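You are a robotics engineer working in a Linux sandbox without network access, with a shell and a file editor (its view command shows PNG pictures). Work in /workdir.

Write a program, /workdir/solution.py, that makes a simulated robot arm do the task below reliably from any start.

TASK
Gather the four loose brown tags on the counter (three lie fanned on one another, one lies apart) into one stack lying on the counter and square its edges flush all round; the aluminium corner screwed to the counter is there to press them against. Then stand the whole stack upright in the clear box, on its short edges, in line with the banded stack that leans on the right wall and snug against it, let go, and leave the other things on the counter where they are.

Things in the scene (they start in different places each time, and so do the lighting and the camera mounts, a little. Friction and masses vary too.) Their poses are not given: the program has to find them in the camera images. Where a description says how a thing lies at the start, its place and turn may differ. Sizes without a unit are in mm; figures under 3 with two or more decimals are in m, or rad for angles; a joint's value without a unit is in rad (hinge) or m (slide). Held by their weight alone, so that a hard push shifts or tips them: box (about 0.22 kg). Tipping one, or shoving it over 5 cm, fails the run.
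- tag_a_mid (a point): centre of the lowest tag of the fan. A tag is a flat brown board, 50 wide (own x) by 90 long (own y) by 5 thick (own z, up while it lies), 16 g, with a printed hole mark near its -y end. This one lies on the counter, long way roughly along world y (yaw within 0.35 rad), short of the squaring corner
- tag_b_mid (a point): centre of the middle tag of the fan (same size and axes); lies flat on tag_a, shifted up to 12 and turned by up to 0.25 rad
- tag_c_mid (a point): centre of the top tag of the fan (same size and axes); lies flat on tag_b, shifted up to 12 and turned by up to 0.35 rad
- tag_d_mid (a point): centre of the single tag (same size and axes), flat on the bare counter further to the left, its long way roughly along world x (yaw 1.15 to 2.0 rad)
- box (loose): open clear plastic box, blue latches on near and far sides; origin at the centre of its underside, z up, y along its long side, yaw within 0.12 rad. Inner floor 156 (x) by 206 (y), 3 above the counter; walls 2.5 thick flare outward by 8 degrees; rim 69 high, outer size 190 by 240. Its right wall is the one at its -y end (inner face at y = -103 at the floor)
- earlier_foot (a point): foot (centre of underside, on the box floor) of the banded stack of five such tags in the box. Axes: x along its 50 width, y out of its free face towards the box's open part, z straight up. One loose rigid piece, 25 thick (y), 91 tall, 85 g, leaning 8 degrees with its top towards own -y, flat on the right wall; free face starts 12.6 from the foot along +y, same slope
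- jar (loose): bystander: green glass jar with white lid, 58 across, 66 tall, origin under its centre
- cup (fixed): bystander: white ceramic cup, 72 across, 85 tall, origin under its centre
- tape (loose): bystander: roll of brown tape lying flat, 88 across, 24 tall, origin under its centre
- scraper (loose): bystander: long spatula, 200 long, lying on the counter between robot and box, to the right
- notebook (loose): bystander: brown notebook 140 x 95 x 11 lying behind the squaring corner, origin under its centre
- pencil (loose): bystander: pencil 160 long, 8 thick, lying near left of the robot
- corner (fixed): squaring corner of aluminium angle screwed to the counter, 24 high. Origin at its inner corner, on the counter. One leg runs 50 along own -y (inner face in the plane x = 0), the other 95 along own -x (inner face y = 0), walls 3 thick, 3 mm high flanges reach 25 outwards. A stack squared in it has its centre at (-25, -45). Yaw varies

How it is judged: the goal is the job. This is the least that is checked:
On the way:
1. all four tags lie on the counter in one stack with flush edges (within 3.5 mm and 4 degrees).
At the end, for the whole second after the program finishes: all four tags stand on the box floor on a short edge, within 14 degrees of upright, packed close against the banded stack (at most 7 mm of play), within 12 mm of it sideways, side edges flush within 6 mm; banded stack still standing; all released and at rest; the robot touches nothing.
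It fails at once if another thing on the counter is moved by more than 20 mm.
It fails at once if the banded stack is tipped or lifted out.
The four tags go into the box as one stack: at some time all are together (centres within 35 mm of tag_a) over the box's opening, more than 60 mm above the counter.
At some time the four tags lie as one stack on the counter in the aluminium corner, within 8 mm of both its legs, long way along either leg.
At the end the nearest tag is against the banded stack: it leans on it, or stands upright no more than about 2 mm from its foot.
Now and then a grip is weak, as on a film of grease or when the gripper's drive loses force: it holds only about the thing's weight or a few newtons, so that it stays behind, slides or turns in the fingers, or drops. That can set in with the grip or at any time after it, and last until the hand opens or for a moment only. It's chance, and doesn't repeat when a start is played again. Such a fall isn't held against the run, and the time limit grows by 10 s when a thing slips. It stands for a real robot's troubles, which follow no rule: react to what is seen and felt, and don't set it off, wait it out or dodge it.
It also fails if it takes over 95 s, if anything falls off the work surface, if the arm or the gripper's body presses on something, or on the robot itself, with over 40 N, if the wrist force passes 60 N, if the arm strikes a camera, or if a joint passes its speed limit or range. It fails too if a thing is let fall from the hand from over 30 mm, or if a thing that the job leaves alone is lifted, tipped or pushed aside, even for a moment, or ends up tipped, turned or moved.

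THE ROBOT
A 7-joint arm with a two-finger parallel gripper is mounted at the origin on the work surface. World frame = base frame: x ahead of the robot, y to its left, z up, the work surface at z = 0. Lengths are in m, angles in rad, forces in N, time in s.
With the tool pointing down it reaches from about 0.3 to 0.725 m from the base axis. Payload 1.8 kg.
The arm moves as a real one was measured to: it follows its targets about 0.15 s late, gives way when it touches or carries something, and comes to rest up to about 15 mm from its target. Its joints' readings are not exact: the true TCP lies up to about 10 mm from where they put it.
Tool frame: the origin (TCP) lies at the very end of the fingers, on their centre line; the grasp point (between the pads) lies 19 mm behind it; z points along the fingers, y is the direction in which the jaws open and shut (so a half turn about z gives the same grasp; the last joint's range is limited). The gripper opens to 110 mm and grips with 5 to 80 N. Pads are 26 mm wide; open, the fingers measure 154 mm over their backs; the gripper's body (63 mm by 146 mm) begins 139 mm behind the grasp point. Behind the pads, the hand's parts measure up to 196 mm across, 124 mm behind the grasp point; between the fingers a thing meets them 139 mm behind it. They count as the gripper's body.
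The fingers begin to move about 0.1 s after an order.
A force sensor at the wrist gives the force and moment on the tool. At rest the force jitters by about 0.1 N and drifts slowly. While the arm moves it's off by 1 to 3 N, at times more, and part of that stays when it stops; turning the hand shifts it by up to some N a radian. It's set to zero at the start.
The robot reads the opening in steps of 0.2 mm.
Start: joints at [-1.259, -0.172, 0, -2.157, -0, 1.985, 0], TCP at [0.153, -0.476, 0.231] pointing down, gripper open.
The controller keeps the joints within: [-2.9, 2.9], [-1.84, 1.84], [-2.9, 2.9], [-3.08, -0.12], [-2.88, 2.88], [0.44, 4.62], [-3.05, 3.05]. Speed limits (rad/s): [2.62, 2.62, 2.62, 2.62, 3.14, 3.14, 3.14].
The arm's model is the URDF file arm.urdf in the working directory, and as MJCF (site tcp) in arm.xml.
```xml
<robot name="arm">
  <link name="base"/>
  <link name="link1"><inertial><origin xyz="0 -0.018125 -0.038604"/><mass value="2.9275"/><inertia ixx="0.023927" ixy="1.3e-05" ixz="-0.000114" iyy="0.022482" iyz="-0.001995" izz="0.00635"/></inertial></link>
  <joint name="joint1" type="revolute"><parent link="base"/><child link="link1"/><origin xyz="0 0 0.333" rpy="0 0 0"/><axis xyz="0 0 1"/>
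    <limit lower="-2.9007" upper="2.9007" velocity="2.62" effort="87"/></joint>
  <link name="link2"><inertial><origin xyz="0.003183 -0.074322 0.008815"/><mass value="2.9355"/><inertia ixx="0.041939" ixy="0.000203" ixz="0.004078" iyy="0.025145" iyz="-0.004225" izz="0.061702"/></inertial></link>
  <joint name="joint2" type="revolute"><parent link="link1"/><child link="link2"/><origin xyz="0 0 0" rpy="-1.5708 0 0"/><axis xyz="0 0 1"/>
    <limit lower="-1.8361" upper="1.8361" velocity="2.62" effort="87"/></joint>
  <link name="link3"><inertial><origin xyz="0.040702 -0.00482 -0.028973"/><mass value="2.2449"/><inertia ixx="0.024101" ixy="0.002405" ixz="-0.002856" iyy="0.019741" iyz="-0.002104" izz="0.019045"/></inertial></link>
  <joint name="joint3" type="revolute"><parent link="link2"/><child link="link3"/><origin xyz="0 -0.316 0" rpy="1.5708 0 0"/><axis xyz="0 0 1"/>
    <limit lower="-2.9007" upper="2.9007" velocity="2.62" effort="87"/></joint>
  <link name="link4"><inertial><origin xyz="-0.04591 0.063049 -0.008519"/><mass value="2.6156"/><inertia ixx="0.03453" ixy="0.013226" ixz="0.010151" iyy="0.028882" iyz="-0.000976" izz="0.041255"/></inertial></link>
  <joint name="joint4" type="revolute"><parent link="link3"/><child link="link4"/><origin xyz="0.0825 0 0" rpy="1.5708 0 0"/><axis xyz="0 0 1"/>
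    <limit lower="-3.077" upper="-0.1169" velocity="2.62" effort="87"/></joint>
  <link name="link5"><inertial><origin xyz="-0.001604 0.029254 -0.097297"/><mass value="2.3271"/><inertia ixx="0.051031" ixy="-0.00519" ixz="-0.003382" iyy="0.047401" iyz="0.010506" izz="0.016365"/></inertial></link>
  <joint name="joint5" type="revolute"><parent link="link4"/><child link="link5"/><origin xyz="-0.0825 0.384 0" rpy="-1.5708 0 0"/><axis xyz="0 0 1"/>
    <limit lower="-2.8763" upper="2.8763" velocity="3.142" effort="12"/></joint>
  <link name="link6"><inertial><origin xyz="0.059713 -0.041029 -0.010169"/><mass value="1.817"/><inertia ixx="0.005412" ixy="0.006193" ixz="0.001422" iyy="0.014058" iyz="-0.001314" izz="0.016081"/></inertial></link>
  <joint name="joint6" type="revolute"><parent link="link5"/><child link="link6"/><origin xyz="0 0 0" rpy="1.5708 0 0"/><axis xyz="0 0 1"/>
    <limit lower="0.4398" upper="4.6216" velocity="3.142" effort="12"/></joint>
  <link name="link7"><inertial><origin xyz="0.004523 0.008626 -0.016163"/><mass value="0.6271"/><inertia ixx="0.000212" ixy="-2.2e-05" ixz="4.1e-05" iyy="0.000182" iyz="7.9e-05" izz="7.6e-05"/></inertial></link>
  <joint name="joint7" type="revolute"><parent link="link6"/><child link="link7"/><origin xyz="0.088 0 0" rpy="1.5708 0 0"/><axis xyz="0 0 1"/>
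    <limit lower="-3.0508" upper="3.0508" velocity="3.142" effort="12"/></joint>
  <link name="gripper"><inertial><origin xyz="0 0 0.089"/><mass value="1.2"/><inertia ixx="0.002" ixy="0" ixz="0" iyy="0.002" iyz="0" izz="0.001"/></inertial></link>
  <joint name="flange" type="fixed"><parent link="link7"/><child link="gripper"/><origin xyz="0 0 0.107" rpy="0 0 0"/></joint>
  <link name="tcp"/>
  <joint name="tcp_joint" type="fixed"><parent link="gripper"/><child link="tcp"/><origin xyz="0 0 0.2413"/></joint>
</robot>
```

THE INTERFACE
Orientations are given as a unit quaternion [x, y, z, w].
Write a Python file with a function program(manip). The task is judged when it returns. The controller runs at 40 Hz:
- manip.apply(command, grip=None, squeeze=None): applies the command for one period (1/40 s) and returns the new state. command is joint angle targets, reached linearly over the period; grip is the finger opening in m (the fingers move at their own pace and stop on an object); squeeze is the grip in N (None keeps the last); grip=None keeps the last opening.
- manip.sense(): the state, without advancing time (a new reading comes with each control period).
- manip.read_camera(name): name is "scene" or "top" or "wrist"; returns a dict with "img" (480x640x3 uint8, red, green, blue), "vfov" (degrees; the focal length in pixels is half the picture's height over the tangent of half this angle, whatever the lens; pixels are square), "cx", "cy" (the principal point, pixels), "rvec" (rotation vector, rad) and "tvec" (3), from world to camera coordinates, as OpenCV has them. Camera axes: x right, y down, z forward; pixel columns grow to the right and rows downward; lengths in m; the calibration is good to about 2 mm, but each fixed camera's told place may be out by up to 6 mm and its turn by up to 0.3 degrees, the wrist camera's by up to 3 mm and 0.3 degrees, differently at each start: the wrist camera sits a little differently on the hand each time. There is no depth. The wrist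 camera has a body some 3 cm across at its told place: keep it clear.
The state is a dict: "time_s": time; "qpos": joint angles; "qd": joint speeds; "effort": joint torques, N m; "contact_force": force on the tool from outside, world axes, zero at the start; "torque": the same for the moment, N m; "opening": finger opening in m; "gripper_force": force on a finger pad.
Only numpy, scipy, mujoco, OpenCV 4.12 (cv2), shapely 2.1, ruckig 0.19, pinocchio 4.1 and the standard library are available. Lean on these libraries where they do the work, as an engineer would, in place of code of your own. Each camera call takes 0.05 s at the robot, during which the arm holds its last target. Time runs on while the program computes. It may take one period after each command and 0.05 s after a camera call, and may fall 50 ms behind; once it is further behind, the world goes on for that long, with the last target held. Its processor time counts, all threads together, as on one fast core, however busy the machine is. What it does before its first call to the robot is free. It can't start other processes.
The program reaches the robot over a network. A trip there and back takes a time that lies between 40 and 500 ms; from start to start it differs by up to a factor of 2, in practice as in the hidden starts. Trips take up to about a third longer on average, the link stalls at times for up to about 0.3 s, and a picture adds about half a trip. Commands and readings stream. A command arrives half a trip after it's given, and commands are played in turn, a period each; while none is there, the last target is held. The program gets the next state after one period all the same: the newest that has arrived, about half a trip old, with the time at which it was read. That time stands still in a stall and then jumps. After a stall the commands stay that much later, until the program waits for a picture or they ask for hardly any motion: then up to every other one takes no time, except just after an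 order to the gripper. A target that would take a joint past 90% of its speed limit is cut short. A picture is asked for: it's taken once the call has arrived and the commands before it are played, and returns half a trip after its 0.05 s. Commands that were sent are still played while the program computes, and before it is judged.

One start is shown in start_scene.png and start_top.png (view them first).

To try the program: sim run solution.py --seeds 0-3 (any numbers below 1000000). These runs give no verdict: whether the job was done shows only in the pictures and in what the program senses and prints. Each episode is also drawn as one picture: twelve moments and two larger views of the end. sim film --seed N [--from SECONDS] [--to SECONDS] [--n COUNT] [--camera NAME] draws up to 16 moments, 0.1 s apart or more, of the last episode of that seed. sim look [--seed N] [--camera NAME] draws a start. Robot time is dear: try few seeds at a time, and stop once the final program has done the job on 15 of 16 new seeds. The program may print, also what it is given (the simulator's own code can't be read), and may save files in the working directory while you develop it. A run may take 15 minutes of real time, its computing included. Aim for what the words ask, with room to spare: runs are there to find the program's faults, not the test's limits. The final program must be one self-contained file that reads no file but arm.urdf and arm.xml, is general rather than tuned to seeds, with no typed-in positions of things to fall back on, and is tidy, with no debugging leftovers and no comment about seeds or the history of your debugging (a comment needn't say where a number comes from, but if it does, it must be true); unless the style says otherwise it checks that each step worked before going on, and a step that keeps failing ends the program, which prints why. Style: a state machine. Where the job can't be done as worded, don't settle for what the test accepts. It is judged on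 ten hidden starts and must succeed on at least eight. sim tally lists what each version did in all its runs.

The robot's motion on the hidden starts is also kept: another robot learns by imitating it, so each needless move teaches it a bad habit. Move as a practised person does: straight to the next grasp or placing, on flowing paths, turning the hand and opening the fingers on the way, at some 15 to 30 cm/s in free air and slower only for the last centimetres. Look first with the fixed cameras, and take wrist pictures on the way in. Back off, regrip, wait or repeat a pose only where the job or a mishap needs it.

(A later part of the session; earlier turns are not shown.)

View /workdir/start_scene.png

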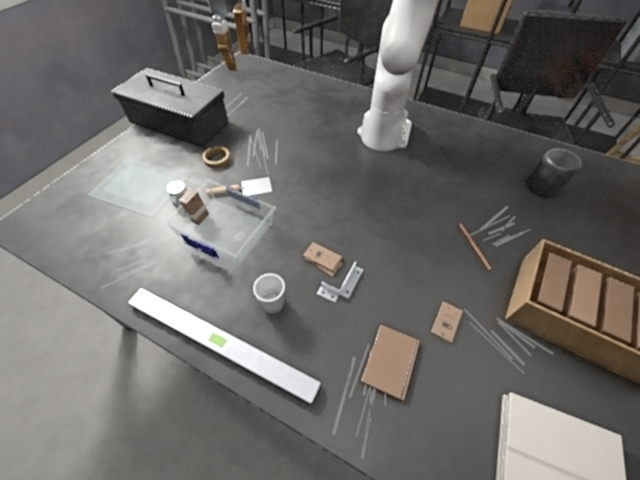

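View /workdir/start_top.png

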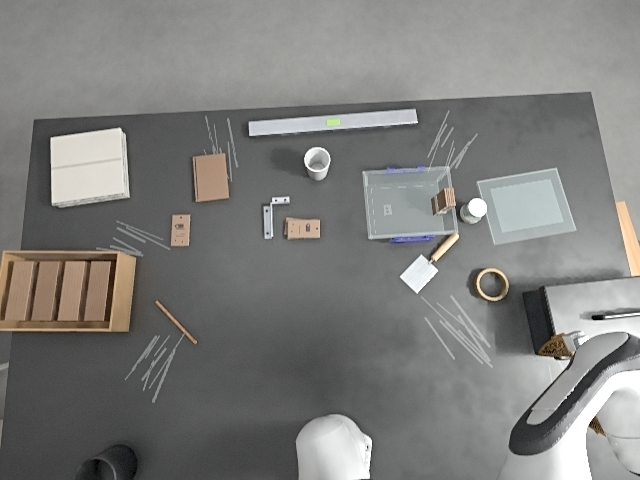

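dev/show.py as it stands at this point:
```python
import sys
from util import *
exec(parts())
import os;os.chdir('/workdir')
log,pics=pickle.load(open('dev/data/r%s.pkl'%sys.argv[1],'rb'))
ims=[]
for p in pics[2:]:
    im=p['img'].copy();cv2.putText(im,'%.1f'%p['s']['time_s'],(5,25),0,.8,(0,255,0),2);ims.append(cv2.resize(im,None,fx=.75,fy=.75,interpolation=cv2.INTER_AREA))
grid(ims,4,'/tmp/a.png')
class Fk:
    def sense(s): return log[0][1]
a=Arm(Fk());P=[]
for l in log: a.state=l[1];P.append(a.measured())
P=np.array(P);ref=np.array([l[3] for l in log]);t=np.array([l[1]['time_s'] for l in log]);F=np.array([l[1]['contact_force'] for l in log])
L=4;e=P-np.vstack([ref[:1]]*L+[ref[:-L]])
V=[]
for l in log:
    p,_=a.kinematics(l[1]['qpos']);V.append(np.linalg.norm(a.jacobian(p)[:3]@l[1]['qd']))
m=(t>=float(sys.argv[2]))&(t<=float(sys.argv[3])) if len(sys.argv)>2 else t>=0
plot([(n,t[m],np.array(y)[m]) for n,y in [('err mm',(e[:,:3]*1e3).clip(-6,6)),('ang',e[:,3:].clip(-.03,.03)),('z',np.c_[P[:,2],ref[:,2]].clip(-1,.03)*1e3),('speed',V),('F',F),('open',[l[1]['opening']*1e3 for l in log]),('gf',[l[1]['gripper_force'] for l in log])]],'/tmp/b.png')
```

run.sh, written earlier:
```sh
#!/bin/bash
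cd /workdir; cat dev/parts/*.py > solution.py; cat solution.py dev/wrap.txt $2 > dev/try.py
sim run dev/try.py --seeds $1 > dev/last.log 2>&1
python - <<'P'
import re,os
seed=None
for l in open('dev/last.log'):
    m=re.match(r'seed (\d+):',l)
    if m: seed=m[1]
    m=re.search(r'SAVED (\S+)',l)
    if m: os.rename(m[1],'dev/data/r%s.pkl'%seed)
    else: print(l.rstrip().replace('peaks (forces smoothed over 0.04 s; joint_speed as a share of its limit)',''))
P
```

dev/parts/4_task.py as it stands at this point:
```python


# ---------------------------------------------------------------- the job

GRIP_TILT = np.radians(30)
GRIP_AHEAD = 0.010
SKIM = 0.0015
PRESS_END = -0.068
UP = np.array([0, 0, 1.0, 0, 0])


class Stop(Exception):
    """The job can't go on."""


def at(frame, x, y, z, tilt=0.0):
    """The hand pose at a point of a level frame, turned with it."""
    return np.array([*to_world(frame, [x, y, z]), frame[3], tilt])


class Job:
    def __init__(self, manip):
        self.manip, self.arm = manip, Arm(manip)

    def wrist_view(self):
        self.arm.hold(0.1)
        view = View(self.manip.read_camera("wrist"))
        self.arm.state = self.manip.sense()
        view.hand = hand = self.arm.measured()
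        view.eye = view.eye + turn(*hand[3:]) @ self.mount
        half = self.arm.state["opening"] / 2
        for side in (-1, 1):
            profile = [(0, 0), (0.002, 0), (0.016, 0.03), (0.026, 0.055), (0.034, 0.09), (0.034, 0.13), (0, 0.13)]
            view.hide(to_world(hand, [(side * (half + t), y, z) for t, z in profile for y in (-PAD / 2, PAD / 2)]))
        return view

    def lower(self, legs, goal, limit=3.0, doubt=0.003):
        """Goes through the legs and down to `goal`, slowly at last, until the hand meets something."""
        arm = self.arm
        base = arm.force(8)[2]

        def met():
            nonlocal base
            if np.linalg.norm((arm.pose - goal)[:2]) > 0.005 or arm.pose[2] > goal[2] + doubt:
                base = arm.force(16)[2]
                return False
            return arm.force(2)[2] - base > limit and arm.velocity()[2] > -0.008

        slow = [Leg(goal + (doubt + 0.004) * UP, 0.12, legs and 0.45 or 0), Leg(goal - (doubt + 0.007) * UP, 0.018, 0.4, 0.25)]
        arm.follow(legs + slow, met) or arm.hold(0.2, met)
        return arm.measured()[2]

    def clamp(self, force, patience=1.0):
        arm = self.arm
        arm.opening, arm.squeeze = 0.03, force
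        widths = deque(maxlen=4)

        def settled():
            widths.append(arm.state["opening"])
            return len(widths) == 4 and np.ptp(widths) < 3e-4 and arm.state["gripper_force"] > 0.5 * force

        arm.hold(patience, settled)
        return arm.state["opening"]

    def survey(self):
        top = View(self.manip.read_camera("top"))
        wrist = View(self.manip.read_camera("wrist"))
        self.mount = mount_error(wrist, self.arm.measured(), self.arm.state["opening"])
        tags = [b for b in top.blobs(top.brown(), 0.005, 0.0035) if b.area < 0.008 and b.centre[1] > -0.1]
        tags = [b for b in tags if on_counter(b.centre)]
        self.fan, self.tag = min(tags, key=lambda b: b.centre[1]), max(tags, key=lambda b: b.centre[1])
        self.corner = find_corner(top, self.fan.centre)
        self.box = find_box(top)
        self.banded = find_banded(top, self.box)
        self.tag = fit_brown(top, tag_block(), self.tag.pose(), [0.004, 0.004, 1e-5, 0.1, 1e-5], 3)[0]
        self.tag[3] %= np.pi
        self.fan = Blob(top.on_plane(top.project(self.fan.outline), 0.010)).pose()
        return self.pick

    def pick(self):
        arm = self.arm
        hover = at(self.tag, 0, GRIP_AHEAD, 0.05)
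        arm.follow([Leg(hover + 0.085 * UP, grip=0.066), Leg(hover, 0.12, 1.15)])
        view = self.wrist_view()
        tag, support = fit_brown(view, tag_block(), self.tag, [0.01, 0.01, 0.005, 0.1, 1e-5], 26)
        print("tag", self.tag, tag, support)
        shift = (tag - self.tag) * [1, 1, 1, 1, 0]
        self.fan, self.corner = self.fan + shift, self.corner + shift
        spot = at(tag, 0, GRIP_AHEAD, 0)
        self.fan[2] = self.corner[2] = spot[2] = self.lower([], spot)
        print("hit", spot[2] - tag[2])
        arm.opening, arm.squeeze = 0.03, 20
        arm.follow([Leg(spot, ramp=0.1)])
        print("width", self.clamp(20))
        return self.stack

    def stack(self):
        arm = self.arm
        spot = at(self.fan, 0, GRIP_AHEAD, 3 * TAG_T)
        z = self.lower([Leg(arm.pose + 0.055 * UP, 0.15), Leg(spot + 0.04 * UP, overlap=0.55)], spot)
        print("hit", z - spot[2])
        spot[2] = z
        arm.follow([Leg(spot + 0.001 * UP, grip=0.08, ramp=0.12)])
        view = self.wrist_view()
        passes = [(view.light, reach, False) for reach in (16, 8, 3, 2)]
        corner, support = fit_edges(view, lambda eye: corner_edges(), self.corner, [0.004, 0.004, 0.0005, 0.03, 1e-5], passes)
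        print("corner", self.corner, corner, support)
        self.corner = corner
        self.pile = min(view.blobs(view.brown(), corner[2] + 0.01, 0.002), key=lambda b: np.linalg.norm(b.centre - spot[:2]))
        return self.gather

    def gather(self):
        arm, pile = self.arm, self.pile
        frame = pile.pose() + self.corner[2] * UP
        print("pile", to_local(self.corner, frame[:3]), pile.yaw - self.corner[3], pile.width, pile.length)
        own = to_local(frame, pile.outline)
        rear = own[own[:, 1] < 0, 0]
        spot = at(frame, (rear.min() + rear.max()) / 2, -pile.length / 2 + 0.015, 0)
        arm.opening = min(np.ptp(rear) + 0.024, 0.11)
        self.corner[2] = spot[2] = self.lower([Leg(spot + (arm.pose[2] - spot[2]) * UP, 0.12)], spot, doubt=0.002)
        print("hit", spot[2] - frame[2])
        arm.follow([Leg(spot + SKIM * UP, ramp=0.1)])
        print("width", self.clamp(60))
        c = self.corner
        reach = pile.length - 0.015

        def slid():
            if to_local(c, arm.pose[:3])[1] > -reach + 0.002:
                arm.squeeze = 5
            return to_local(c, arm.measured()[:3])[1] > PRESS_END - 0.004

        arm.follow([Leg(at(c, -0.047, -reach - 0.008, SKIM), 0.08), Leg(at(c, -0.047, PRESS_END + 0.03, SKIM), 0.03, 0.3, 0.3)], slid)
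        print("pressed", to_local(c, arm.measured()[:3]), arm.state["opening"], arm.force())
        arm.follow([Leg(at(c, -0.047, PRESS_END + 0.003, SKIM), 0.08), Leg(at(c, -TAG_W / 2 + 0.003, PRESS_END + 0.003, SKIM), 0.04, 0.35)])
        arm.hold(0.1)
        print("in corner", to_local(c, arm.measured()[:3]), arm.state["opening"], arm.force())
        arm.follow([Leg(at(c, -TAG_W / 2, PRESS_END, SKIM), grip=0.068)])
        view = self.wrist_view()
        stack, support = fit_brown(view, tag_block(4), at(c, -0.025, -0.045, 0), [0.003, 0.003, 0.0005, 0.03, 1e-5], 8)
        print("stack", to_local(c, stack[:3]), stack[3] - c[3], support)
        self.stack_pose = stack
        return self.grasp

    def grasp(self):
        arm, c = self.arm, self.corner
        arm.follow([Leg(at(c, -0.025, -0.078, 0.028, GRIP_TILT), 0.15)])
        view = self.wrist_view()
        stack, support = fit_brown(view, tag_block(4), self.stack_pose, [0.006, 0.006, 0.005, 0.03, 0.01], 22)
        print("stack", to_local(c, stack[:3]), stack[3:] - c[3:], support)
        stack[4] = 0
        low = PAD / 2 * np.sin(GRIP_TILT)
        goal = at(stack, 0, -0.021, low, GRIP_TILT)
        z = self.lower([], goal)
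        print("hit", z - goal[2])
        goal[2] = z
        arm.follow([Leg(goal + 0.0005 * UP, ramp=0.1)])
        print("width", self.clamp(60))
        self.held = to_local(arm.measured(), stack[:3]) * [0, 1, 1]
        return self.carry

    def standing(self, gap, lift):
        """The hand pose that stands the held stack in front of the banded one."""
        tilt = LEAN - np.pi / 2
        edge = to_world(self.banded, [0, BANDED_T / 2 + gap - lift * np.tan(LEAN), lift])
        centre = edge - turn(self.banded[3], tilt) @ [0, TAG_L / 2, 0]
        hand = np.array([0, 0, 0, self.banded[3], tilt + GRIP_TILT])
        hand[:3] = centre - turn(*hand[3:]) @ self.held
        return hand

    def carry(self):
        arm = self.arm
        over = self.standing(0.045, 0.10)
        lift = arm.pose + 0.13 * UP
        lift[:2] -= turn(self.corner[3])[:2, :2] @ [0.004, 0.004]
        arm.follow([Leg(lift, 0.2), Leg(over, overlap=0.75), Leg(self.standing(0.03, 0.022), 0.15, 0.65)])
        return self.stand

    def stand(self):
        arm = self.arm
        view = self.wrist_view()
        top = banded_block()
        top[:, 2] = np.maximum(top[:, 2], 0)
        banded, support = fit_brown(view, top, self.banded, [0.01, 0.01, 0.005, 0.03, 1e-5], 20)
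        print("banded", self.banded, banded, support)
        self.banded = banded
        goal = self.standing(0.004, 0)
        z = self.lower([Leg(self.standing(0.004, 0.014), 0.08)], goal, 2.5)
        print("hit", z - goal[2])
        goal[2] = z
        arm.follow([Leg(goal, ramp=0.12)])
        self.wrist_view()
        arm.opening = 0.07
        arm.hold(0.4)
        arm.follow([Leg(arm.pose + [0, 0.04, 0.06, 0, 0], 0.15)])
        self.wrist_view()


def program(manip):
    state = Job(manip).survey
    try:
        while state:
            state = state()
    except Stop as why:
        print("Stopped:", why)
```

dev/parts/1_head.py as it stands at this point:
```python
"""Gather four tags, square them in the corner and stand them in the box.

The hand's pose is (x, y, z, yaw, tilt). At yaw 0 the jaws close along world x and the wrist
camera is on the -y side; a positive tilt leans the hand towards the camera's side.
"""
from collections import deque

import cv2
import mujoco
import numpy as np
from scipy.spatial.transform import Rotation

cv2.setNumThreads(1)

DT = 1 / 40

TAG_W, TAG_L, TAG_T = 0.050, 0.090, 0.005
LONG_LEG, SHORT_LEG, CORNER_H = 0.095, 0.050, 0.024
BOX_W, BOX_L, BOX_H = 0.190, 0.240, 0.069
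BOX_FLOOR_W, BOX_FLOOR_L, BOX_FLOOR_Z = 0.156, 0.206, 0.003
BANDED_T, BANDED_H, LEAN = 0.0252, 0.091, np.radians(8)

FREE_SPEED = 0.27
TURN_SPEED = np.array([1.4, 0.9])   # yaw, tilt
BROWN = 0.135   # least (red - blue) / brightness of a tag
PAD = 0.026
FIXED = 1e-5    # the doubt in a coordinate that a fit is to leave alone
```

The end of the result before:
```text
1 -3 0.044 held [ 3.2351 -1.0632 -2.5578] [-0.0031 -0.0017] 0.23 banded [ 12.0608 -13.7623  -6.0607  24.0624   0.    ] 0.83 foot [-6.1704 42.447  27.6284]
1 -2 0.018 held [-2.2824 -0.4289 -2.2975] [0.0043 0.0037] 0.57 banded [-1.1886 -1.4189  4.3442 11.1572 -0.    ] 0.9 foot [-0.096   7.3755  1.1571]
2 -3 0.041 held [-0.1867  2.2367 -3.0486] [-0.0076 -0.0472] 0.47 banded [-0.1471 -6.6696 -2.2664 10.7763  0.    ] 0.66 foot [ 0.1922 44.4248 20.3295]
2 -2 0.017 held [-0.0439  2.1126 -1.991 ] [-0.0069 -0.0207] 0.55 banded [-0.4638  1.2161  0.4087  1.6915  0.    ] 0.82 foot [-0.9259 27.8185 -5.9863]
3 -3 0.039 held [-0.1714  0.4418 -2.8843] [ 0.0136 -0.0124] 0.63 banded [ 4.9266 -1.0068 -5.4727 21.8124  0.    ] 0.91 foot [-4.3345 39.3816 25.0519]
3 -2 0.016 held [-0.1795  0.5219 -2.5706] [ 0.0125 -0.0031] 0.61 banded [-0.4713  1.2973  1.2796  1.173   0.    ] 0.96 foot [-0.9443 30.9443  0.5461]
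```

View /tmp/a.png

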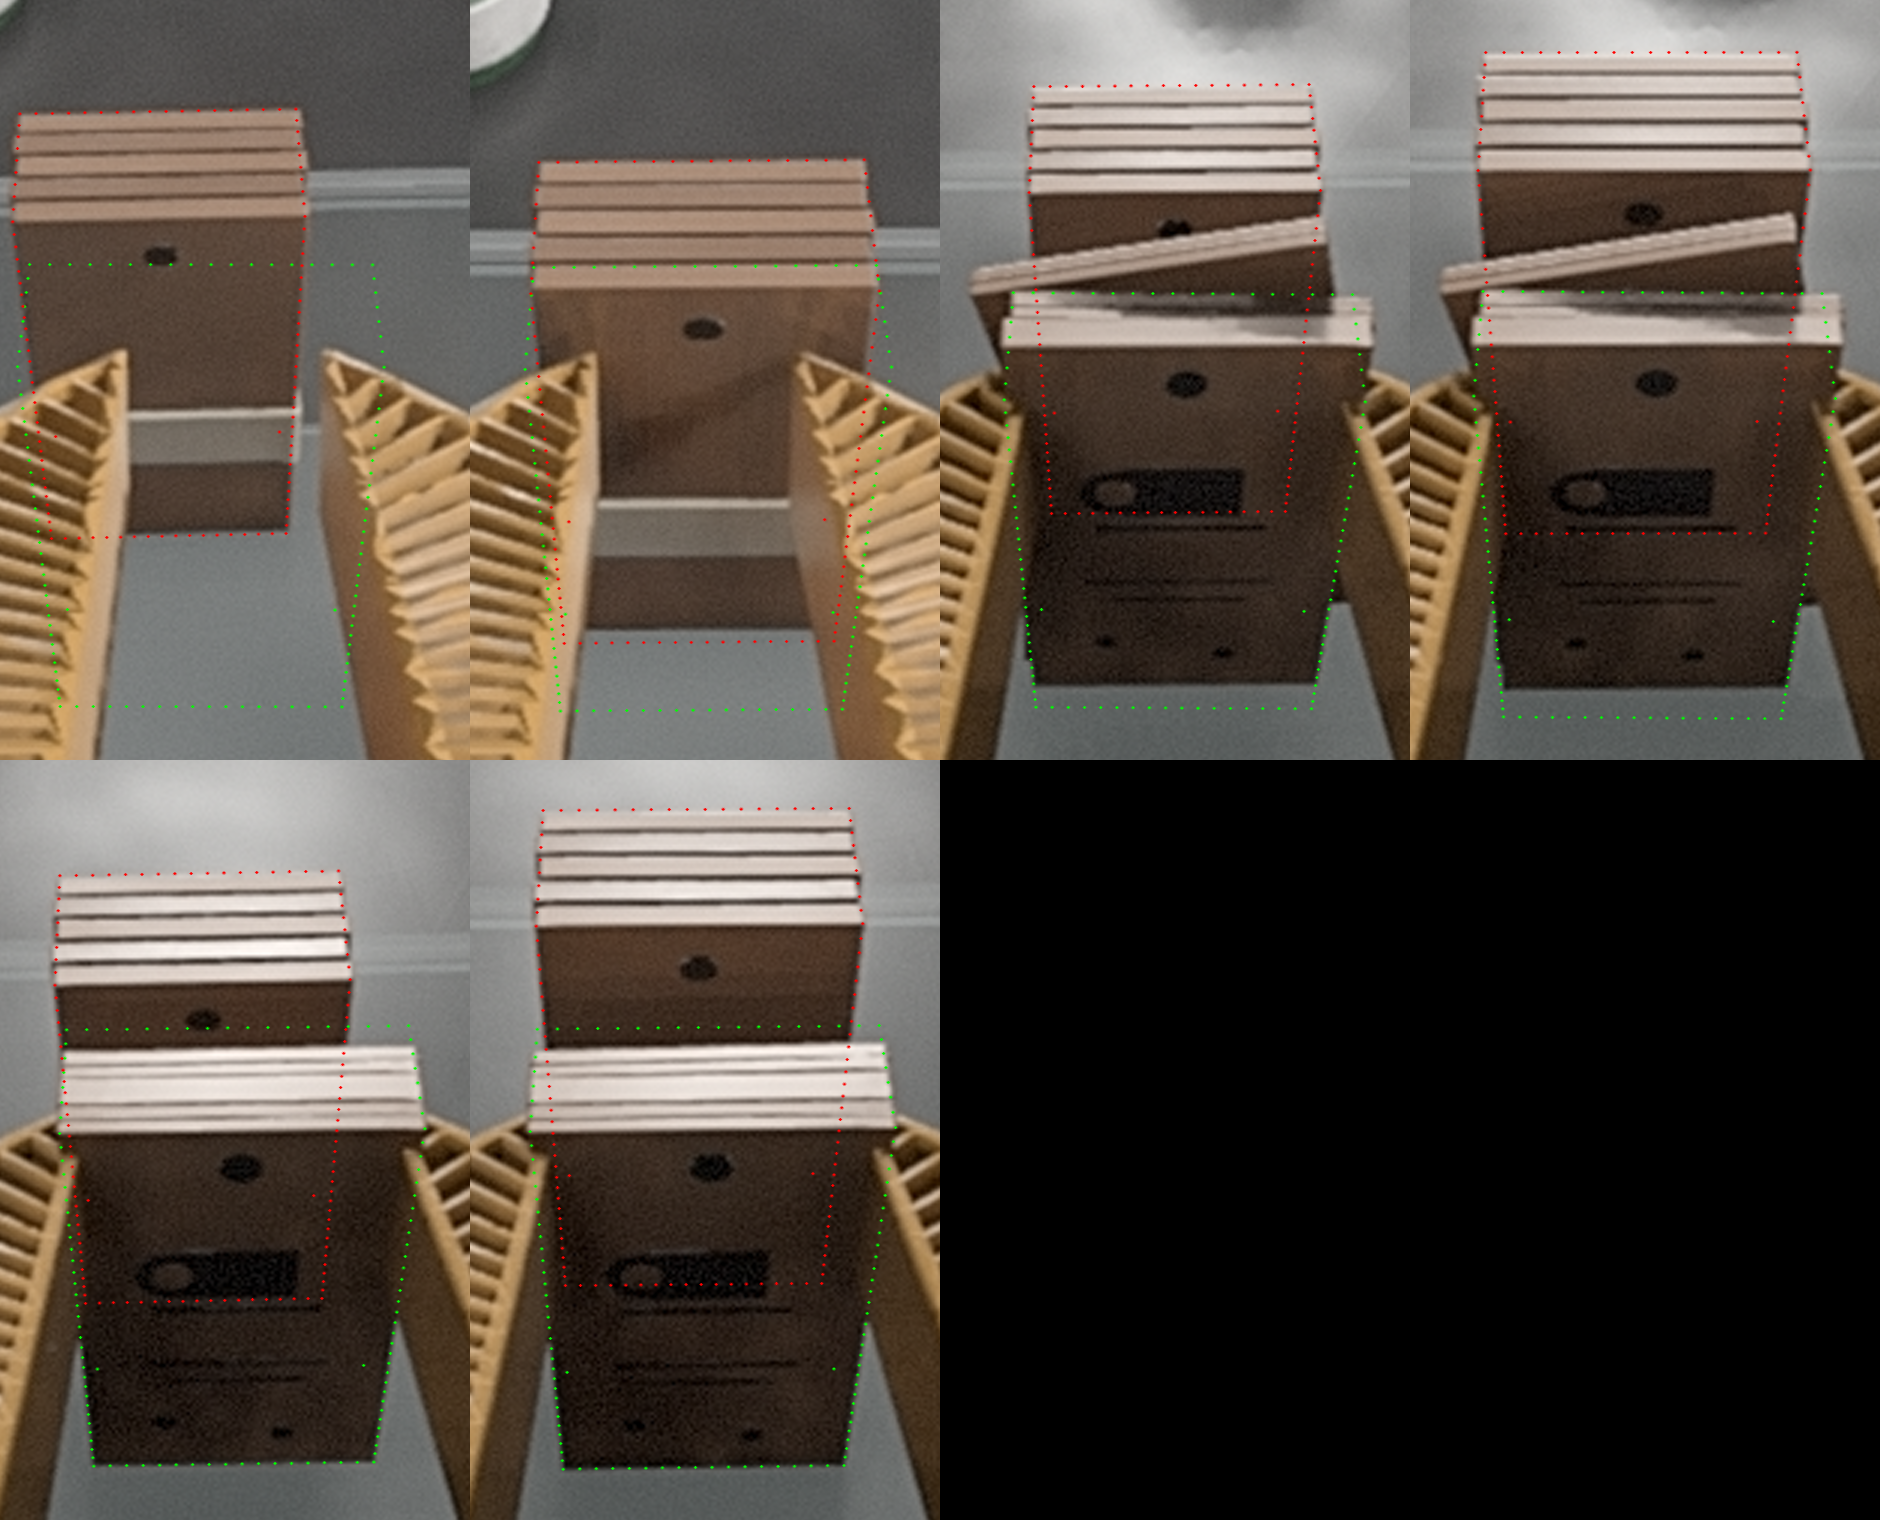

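```bash
cd /workdir/dev; cat >> parts/3_vision.py <<'E'


def overhang(view, corners, pose):
    """How far brown next to a block sticks out of the block's outline, in metres."""
    body = np.zeros(view.light.shape, np.uint8)
    hull = cv2.convexHull((view.project(to_world(pose, corners)) * 16).astype(np.int32))
    cv2.fillConvexPoly(body, hull, 1, shift=4)
    level = np.median(view.warmth[(body > 0) & (view.hidden == 0)])
    brown = (view.warmth > 0.55 * level) & (view.tint > BROWN) & (view.hidden == 0)
    brown = cv2.morphologyEx(brown.astype(np.uint8), cv2.MORPH_OPEN, np.ones((5, 5)))
    labels = cv2.connectedComponents(brown | body)[1]
    joined = labels == labels[body > 0][0]
    pixels = cv2.distanceTransform(1 - body, cv2.DIST_L2, 3)[joined].max()
    return pixels * np.linalg.norm(view.eye - pose[:3]) / view.focal
E
cat > parts/4_task.py <<'E'


# ---------------------------------------------------------------- the job

UP = np.array([0, 0, 1.0, 0, 0])
GRIP_AHEAD = 0.010          # a tag is held ahead of its middle, so that the corner is in view on letting go
SKIM = 0.0006               # fingertips above the counter while they slide the pile
PRESS_X = -0.047            # in the corner's frame: where the pile is pressed on the long leg,
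PRESS_SHORT, PRESS_LONG = -0.068, -0.024   # and how far the pads slide along it
GRIP_TILT = np.radians(30)  # the hand's tilt on taking the stack; it ends up tilted the other way
STAND_TILT = LEAN - np.pi / 2
TRIES = 5


class Stop(Exception):
    """The job can't go on."""


def at(frame, x, y, z, tilt=0.0):
    """The hand pose at a point of a level frame, turned with it."""
    return np.array([*to_world(frame, [x, y, z]), frame[3], tilt])


class Job:
    """The state machine: each state does one step, checks it and returns the next state."""

    def __init__(self, manip):
        self.manip, self.arm = manip, Arm(manip)

    # ---- skills

    def wrist_view(self):
        """A wrist picture, corrected for the camera's mount, with the fingers masked."""
        self.arm.hold(0.075)
        view = View(self.manip.read_camera("wrist"))
        self.arm.state = self.manip.sense()
        hand, half = self.arm.measured(), self.arm.state["opening"] / 2
        view.eye = view.eye + turn(*hand[3:]) @ self.mount
        for side in (-1, 1):
            view.hide(to_world(hand, [(side * (half + t), y, z) for t, z in FINGER for y in (-PAD / 2, PAD / 2)]))
        return view

    def lower(self, legs, goal, doubt=0.003, limit=3.0):
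        """Goes through the legs and down to `goal`, slowly at last. Returns the height at which it met something."""
        arm = self.arm
        base = arm.force(8)[2]

        def met():
            nonlocal base
            if np.linalg.norm((arm.pose - goal)[:2]) > 0.005 or arm.pose[2] > goal[2] + doubt:
                base = arm.force(16)[2]
                return False
            return arm.force(2)[2] - base > limit and arm.velocity()[2] > -0.008

        down = [Leg(goal + (doubt + 0.004) * UP, 0.12, 0.45), Leg(goal - (doubt + 0.008) * UP, 0.018, 0.4, 0.25)]
        if not arm.follow(legs + down, met):
            arm.hold(0.25, met)
        return arm.measured()[2]

    def clamp(self, force, opening=0.03):
        """Closes the jaws and returns the width at which they come to rest."""
        arm, widths = self.arm, deque(maxlen=4)
        arm.opening, arm.squeeze = opening, force
        before = arm.state["opening"]

        def settled():
            widths.append(arm.state["opening"])
            return len(widths) == 4 and np.ptp(widths) < 3e-4 and widths[0] < before - 0.002

        arm.hold(0.9, settled)
        return arm.state["opening"]

    def pile_near(self, view, point):
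        blobs = view.blobs(view.brown(), self.corner[2] + 0.01, 0.002)
        return min(blobs, key=lambda b: np.linalg.norm(b.centre - point[:2]))

    # ---- states

    def survey(self):
        top = View(self.manip.read_camera("top"))
        wrist = View(self.manip.read_camera("wrist"))
        self.mount = mount_error(wrist, self.arm.measured(), self.arm.state["opening"])
        self.box = find_box(top)
        self.banded = find_banded(top, self.box)
        blobs = top.blobs(top.brown(), 0.005, 0.0035)
        self.tall = [b.outline for b in blobs if b.area > 0.025]
        tags = [b for b in blobs if b.area < 0.008 and on_counter(b.centre) and b.centre[1] > self.box[1]]
        fan, tag = min(tags, key=lambda b: b.centre[1]), max(tags, key=lambda b: b.centre[1])
        self.corner = find_corner(top, fan.centre)
        self.tag = fit_brown(top, tag_block(), tag.pose(), [0.004, 0.004, FIXED, 0.1, FIXED])[0]
        self.tag[3] %= np.pi
        self.fan = Blob(top.on_plane(top.project(fan.outline), 0.012)).pose()
        return self.pick

    def pick(self):
        arm = self.arm
        backs = to_world(self.tag, block((-0.065, 0.065), (-0.003, 0.023), [0]))
        lengthwise = any(np.linalg.norm(o[:, None] - backs, axis=2).min() < 0.018 for o in self.tall)
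        self.grip = np.array([0, 0, 0, -np.pi / 2, 0] if lengthwise else [0, GRIP_AHEAD, 0, 0, 0])
        self.span = TAG_L if lengthwise else TAG_W
        hover = at(self.tag, *self.grip[:2], 0.05) + self.grip * [0, 0, 0, 1, 0]
        arm.follow([Leg(hover + 0.085 * UP, grip=self.span + 0.016), Leg(hover, 0.12, 1.15)])
        view = self.wrist_view()
        tag, support = fit_brown(view, tag_block(), self.tag, [0.004, 0.004, 0.005, 0.1, FIXED], 0.022)
        print("tag", tag - self.tag, support, lengthwise)
        shift = (tag - self.tag) * [1, 1, 1, 1, 0]
        self.fan, self.corner, self.banded = self.fan + shift, self.corner + shift, self.banded + shift
        spot = at(tag, *self.grip[:2], 0) + self.grip * [0, 0, 0, 1, 0]
        self.fan[2] = self.corner[2] = spot[2] = self.lower([], spot)
        print("hit", spot[2] - tag[2])
        arm.follow([Leg(spot + 0.0003 * UP, ramp=0.1)])
        width = self.clamp(15, self.span - 0.02)
        print("width", width)
        if abs(width - self.span) > 0.006:
            raise Stop("no tag")
        return self.put

    def put(self):
        arm = self.arm
        spot = at(self.fan, *self.grip[:2], 3 * TAG_T) - self.grip * [0, 0, 0, 1, 0]
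        z = self.lower([Leg(arm.pose + 0.055 * UP, 0.15), Leg(spot + 0.04 * UP, overlap=0.55)], spot)
        print("hit", z - spot[2], arm.state["opening"])
        if abs(arm.state["opening"] - self.span) > 0.006:
            raise Stop("lost tag")
        spot[2] = z
        arm.follow([Leg(spot + 0.001 * UP, grip=min(self.span + 0.03, 0.104), ramp=0.15)])
        if self.span == TAG_L:
            above = at(self.fan, 0, 0, 0.042)
            arm.follow([Leg(np.r_[above[:3], spot[3:]], 0.15), Leg(above, overlap=0.25)])
        return self.inspect

    def inspect(self):
        view = self.wrist_view()
        cues = [(corner_edges(), view.light)]
        guess = search(view, cues, self.corner, 0.01)
        corner, support = fit_edges(view, cues, guess, [0.003, 0.003, 0.0005, 0.03, FIXED], (5, 3, 2))
        print("corner", corner - self.corner, support)
        self.corner = corner
        self.pile = self.pile_near(view, self.fan)
        return self.gather

    def gather(self):
        arm, pile = self.arm, self.pile
        frame = pile.pose() + self.corner[2] * UP
        print("pile", to_local(self.corner, frame[:3]), pile.yaw - self.corner[3], pile.width, pile.length)
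        own = to_local(frame, pile.outline)
        rear = own[own[:, 1] < 0, 0]
        spot = at(frame, (rear.min() + rear.max()) / 2, -pile.length / 2 + 0.016, 0)
        arm.opening = min(np.ptp(rear) + 0.02, 0.11)
        z = self.lower([Leg(spot + (arm.pose[2] - spot[2]) * UP, 0.12)], spot, 0.002)
        print("hit", z - frame[2])
        self.corner[2] = spot[2] = z
        arm.follow([Leg(spot + SKIM * UP, ramp=0.12)])
        print("width", self.clamp(5, 0.0485))
        arm.squeeze = 35
        return self.press

    def press(self):
        arm, c = self.arm, self.corner
        reach = self.pile.length - 0.016
        start = to_local(c, arm.pose[:3])
        x, end = max(PRESS_X, start[0]), PRESS_SHORT

        def slid():
            nonlocal end
            if arm.squeeze > 5 and to_local(c, arm.pose[:3])[1] > -reach + 0.002:
                print("carried", arm.state["opening"], arm.state["gripper_force"], arm.force())
                end = PRESS_LONG if arm.state["opening"] > 0.0497 and x == PRESS_X else PRESS_SHORT
                arm.squeeze = 5
            return to_local(c, arm.measured()[:3])[1] > end - 0.004

        near = at(c, x, max(-reach - 0.008, start[1]), SKIM)
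        arm.follow([Leg(near, 0.08), Leg(at(c, x, PRESS_LONG + 0.03, SKIM), 0.035, 0.3, 0.3)],
                   lambda: slid() or arm.force() @ turn(c[3])[:, 1] < -18)
        print("pressed", to_local(c, arm.measured()[:3]), arm.state["opening"], arm.force())
        relax = Leg(at(c, x, end + 0.003, SKIM), 0.08)
        if end == PRESS_SHORT:
            x = -TAG_W / 2
            arm.follow([relax, Leg(at(c, x + 0.005, end + 0.003, SKIM), 0.04, 0.35)])
        else:
            arm.follow([relax])
        print("in corner", to_local(c, arm.measured()[:3]), arm.state["opening"], arm.force())
        arm.follow([Leg(at(c, x, end, SKIM), grip=0.068, ramp=0.15)])
        self.fan = at(c, x, -TAG_L / 2, 0)
        return self.check

    def check(self):
        c = self.corner
        view = self.wrist_view()
        stack, support = fit_brown(view, tag_block(4), self.fan, [0.003, 0.003, 0.001, 0.03, FIXED], 0.006)
        gaps = -to_local(c, stack[:3])[:2] - [TAG_W / 2, TAG_L / 2]
        excess = overhang(view, tag_block(4), stack)
        print("stack", gaps, stack[2:4] - c[2:4], support, excess)
        if excess > 0.002 or gaps.max() > 0.004:
            self.pile = self.pile_near(view, self.fan)
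            return self.gather
        self.fan = stack
        return self.grasp

    def grasp(self):
        arm, c = self.arm, self.corner
        arm.follow([Leg(at(c, -TAG_W / 2, -0.078, 0.026, GRIP_TILT), 0.15)])
        view = self.wrist_view()
        stack, support = fit_brown(view, tag_block(4), self.fan - 0.003 * UP, [0.004, 0.004, 0.005, 0.03, FIXED], 0.014)
        print("stack", to_local(c, stack[:3]), stack[3] - c[3], support, overhang(view, tag_block(4), stack))
        low = PAD / 2 * np.sin(GRIP_TILT)
        spot = at(stack, 0, -0.021, low, GRIP_TILT)
        z = self.lower([], spot)
        print("hit", z - spot[2])
        spot[2] = z
        arm.follow([Leg(spot + 0.0003 * UP, ramp=0.12)])
        print("width", self.clamp(30, 0.04))
        stack[2] = z - low
        self.held = to_local(arm.measured(), stack[:3]) * [0, 1, 1]
        self.held_tilt = -GRIP_TILT
        return self.carry

    def held_pose(self):
        hand = self.arm.measured()
        return np.array([*to_world(hand, self.held), hand[3], hand[4] + self.held_tilt])

    def standing(self, gap, lift):
        """The hand pose that holds the stack upright, `gap` from the banded one and `lift` above the floor."""
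        edge = to_world(self.banded, [0, BANDED_T / 2 + gap - lift * np.tan(LEAN), lift])
        centre = edge - turn(self.banded[3], STAND_TILT) @ [0, TAG_L / 2, 0]
        angles = self.banded[3], STAND_TILT - self.held_tilt
        return np.array([*(centre - turn(*angles) @ self.held), *angles])

    def carry(self):
        arm = self.arm
        lift = arm.pose + 0.13 * UP
        lift[:2] -= turn(self.corner[3])[:2, :2] @ [0.008, 0.008]
        arm.follow([Leg(lift, 0.2), Leg(self.standing(0.045, 0.10), overlap=0.75),
                    Leg(self.standing(0.03, 0.018), 0.15, 0.65)])
        return self.stand

    def sight(self, radius, floor):
        view = self.wrist_view()
        guess = self.held_pose()
        held, support = fit_upright(view, guess, [0.001, 0.002, 0.002, 0.01, 0.02])
        print("held", to_local(guess, held[:3]), held[3:] - guess[3:], support, self.arm.state["opening"], self.arm.state["gripper_force"])
        hand = self.arm.measured()
        self.held, self.held_tilt = to_local(hand, held[:3]), held[4] - hand[4]
        view.hide(to_world(held, tag_block(4)), 1)
        guess = self.banded.copy()
        if floor:
            guess[2] = to_world(held, [0, TAG_L / 2, 0])[2]
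        banded, support = fit_banded(view, guess, [0.004, 0.004, FIXED if floor else 0.004, 0.03, FIXED], radius)
        print("banded", banded - self.banded, support, to_local(banded, to_world(held, [0, TAG_L / 2, 0])))
        self.banded = banded

    def stand(self):
        arm = self.arm
        self.sight(0.018, False)
        goal = self.standing(0.005, 0)
        z = self.lower([Leg(self.standing(0.005, 0.012), 0.08)], goal, 0.003, 2.5)
        print("hit", z - goal[2])
        goal[2] = z
        arm.follow([Leg(goal, ramp=0.12)])
        self.sight(0.005, True)
        arm.follow([Leg(self.standing(0.0005, 0.0008), 0.02)])
        return self.release

    def release(self):
        arm = self.arm
        arm.opening = 0.07
        arm.hold(0.8, lambda: arm.state["opening"] > 0.062)
        arm.follow([Leg(arm.pose + np.r_[turn(self.banded[3]) @ [0, 0.035, 0.05], 0, 0], 0.15)])
        self.wrist_view()


def program(manip):
    state, visits = Job(manip).survey, Counter()
    try:
        while state:
            visits[state.__name__] += 1
            if visits[state.__name__] > TRIES:
                raise Stop(f"step '{state.__name__}' keeps failing")
            state = state()
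    except Stop as why:
        print("Stopped:", why)
E
sed -i 's/from collections import deque/from collections import Counter, deque/' parts/1_head.py
echo 'FINGER = [(0, 0), (0.002, 0), (0.016, 0.03), (0.026, 0.055), (0.034, 0.09), (0.034, 0.13), (0, 0.13)]  # thickness, height' >> parts/1_head.py
./run.sh 1-3; python show.py 2
```

View /tmp/a.png

```text
seed 1: ran (30.31 s, 0.05 s of it while the program computed)
  : {'wrist_N': 11.79, 'joint_speed': 0.58}
  printed:
      4.7 tag [ 0.0142 -0.0091  0.0012  0.0285 -0.    ] 1.0 True
      5.8 hit 0.001515263853831356
      6.3 width 0.087531
      8.7 hit 0.00048776834955065185 0.087531
     11.2 corner [-0.0065 -0.0014 -0.0002  0.0002  0.    ] 0.8058252427184466
     11.2 pile [-0.0715 -0.0908  0.    ] -0.17240047387729251 0.06866374471848025 0.10761223784511478
     12.5 hit -0.0011148609395771167
     13.2 width 0.049878
     14.2 carried 0.0489 15.481821274479444 [ 0.5634 -0.3724  0.5859]
     15.3 pressed [-0.0507 -0.0719  0.0004] 0.050204 [ -1.4418 -10.7317   2.1228]
     16.3 in corner [-0.0287 -0.0681  0.0011] 0.049552 [-1.3875 -1.3238 -0.3878]
     16.6 stack [-0.0003 -0.0017] [ 0.0011 -0.0128] 0.7980769230769231 0.0031382008136503314
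     16.6 pile [-0.0267 -0.0416  0.    ] 0.03530409384792664 0.062201446459990206 0.1040847801570326
     17.5 hit 0.00021065976240933204
     18.2 width 0.049552
     18.3 carried 0.049552 4.982486322769546 [ 0.2828  0.1055 -0.0198]
     19.0 pressed [-0.0258 -0.0718  0.0005] 0.049552 [ 1.3778 -8.7036  0.5481]
     19.4 in corner [-0.0247 -0.0663  0.0006] 0.049552 [-1.318  -2.7467  0.3444]
     19.8 stack [-0.0002 -0.002 ] [ 0.0005 -0.0112] 0.8461538461538461 0.0013715537122344001
     21.0 stack [-0.0282 -0.048  -0.0033] -0.01729047197502162 0.8173076923076923 0.00208260918445395
     22.1 hit -0.001498573981288262
     22.7 width 0.047922
     25.9 held [-0.0004  0.0003  0.0006] [ 0.0142 -0.0182] 1.0 0.047922 29.972024611161032
     25.9 banded [-0.0023 -0.0045 -0.0067 -0.001   0.    ] 0.8857142857142857 [0.0023 0.0456 0.0226]
     26.8 hit 0.0035857977516176587
     27.1 held [-0.0001 -0.0033  0.003 ] [0.0139 0.0074] 0.8347826086956521 0.047922 29.969132298747354
     27.1 banded [-0.0018  0.006   0.0076  0.0018  0.    ] 0.5901639344262295 [0.0018 0.0151 0.    ]
seed 2: ran (29.56 s, 0.05 s of it while the program computed)
  : {'wrist_N': 10.59, 'joint_speed': 0.59}
  printed:
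      4.6 tag [ 0.0015 -0.0018  0.0011  0.0176 -0.    ] 1.0 True
      5.8 hit 0.001198694274079858
      6.4 width 0.087531
      9.1 hit -0.0017978380493705731 0.088183
     11.5 corner [-0.0041 -0.0028  0.0002  0.0082  0.    ] 0.8974358974358975
     11.5 pile [-0.0772 -0.0795  0.    ] -0.013012964346924949 0.0621216865984916 0.10572535622962298
     13.2 hit -0.0018009075352327427
     14.0 width 0.049389
     14.9 carried 0.048737 10.718531553110893 [ 0.0092 -0.7979  0.3326]
     15.9 pressed [-0.0505 -0.0713  0.001 ] 0.049715 [-0.6581 -9.809   2.5771]
     17.0 in corner [-0.0263 -0.0666  0.0015] 0.049552 [-1.4904 -0.8588  1.7492]
     17.3 stack [0.0004 0.0001] [ 0.0038 -0.0051] 0.8557692307692307 0.0
     18.8 stack [-0.0291 -0.0484 -0.0018] -0.008014602693029706 0.7692307692307693 0.0005214634690372751
     20.2 hit -0.003535739898756318
     21.0 width 0.047596
     24.1 held [-0.0005  0.0009  0.0022] [ 0.0127 -0.0204] 0.9646017699115044 0.047596 29.956026610498157
     24.1 banded [-0.0016 -0.0039 -0.0026 -0.0082  0.    ] 0.8 [0.0007 0.0469 0.0174]
     25.4 hit 0.0025500819903217925
     25.8 held [-0.0003 -0.0052  0.0041] [0.0121 0.0058] 0.8392857142857143 0.047596 29.95538196421876
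     25.8 banded [-0.001   0.0012  0.008   0.0032 -0.    ] 0.6190476190476191 [0.0018 0.0203 0.    ]
seed 3: ran (24.96 s, 0.06 s of it while the program computed)
  : {'wrist_N': 9.34, 'joint_speed': 0.49}
  printed:
      4.5 tag [ 0.0066  0.0016  0.0009  0.016  -0.    ] 1.0 False
      5.6 hit 0.0005752838596807518
      6.1 width 0.047596
      8.5 hit 0.0008674070143280671 0.045966
      8.9 corner [-0.0037  0.      0.0001  0.0202  0.    ] 0.9322033898305084
      8.9 pile [-0.0662 -0.0939  0.    ] 0.15329131715980215 0.06415526397097371 0.10533042925876186
     10.2 hit -0.0007809583124458489
     10.9 width 0.049389
     11.8 carried 0.048737 9.607623349852084 [-0.4979 -0.6407 -0.6186]
     12.8 pressed [-0.0514 -0.0717  0.0009] 0.049552 [-1.8231 -9.2408  1.7887]
     13.8 in corner [-0.0265 -0.0662  0.0013] 0.049552 [-1.4794 -1.33    0.421 ]
     14.2 stack [0.0001 0.0009] [ 0.0006 -0.0108] 0.9423076923076923 0.00045449884145767026
     15.5 stack [-0.0285 -0.0488 -0.0033] -0.016589735162379764 0.8653846153846154 0.0010375671171737107
     16.7 hit -0.002156260700923984
     17.3 width 0.047596
     20.4 held [-0.0003  0.0012 -0.0007] [ 0.0115 -0.0112] 0.8157894736842105 0.047433 29.998040081208046
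     20.4 banded [-0.0018 -0.0014 -0.0049  0.0045  0.    ] 0.9117647058823529 [0.0016 0.0418 0.0197]
     21.4 hit 0.0017522149046427932
     21.8 held [0.     0.0011 0.0002] [ 0.0054 -0.0195] 0.6756756756756757 0.047433 29.99816621151126
     21.8 banded [-0.001   0.001   0.0005  0.0022  0.    ] 0.7377049180327869 [0.0013 0.0153 0.    ]
seed 1 drawn, picture: /workdir/pics/film_31_1.png
seed 2 drawn, picture: /workdir/pics/film_31_2.png
seed 3 drawn, picture: /workdir/pics/film_31_3.png
3 run
```

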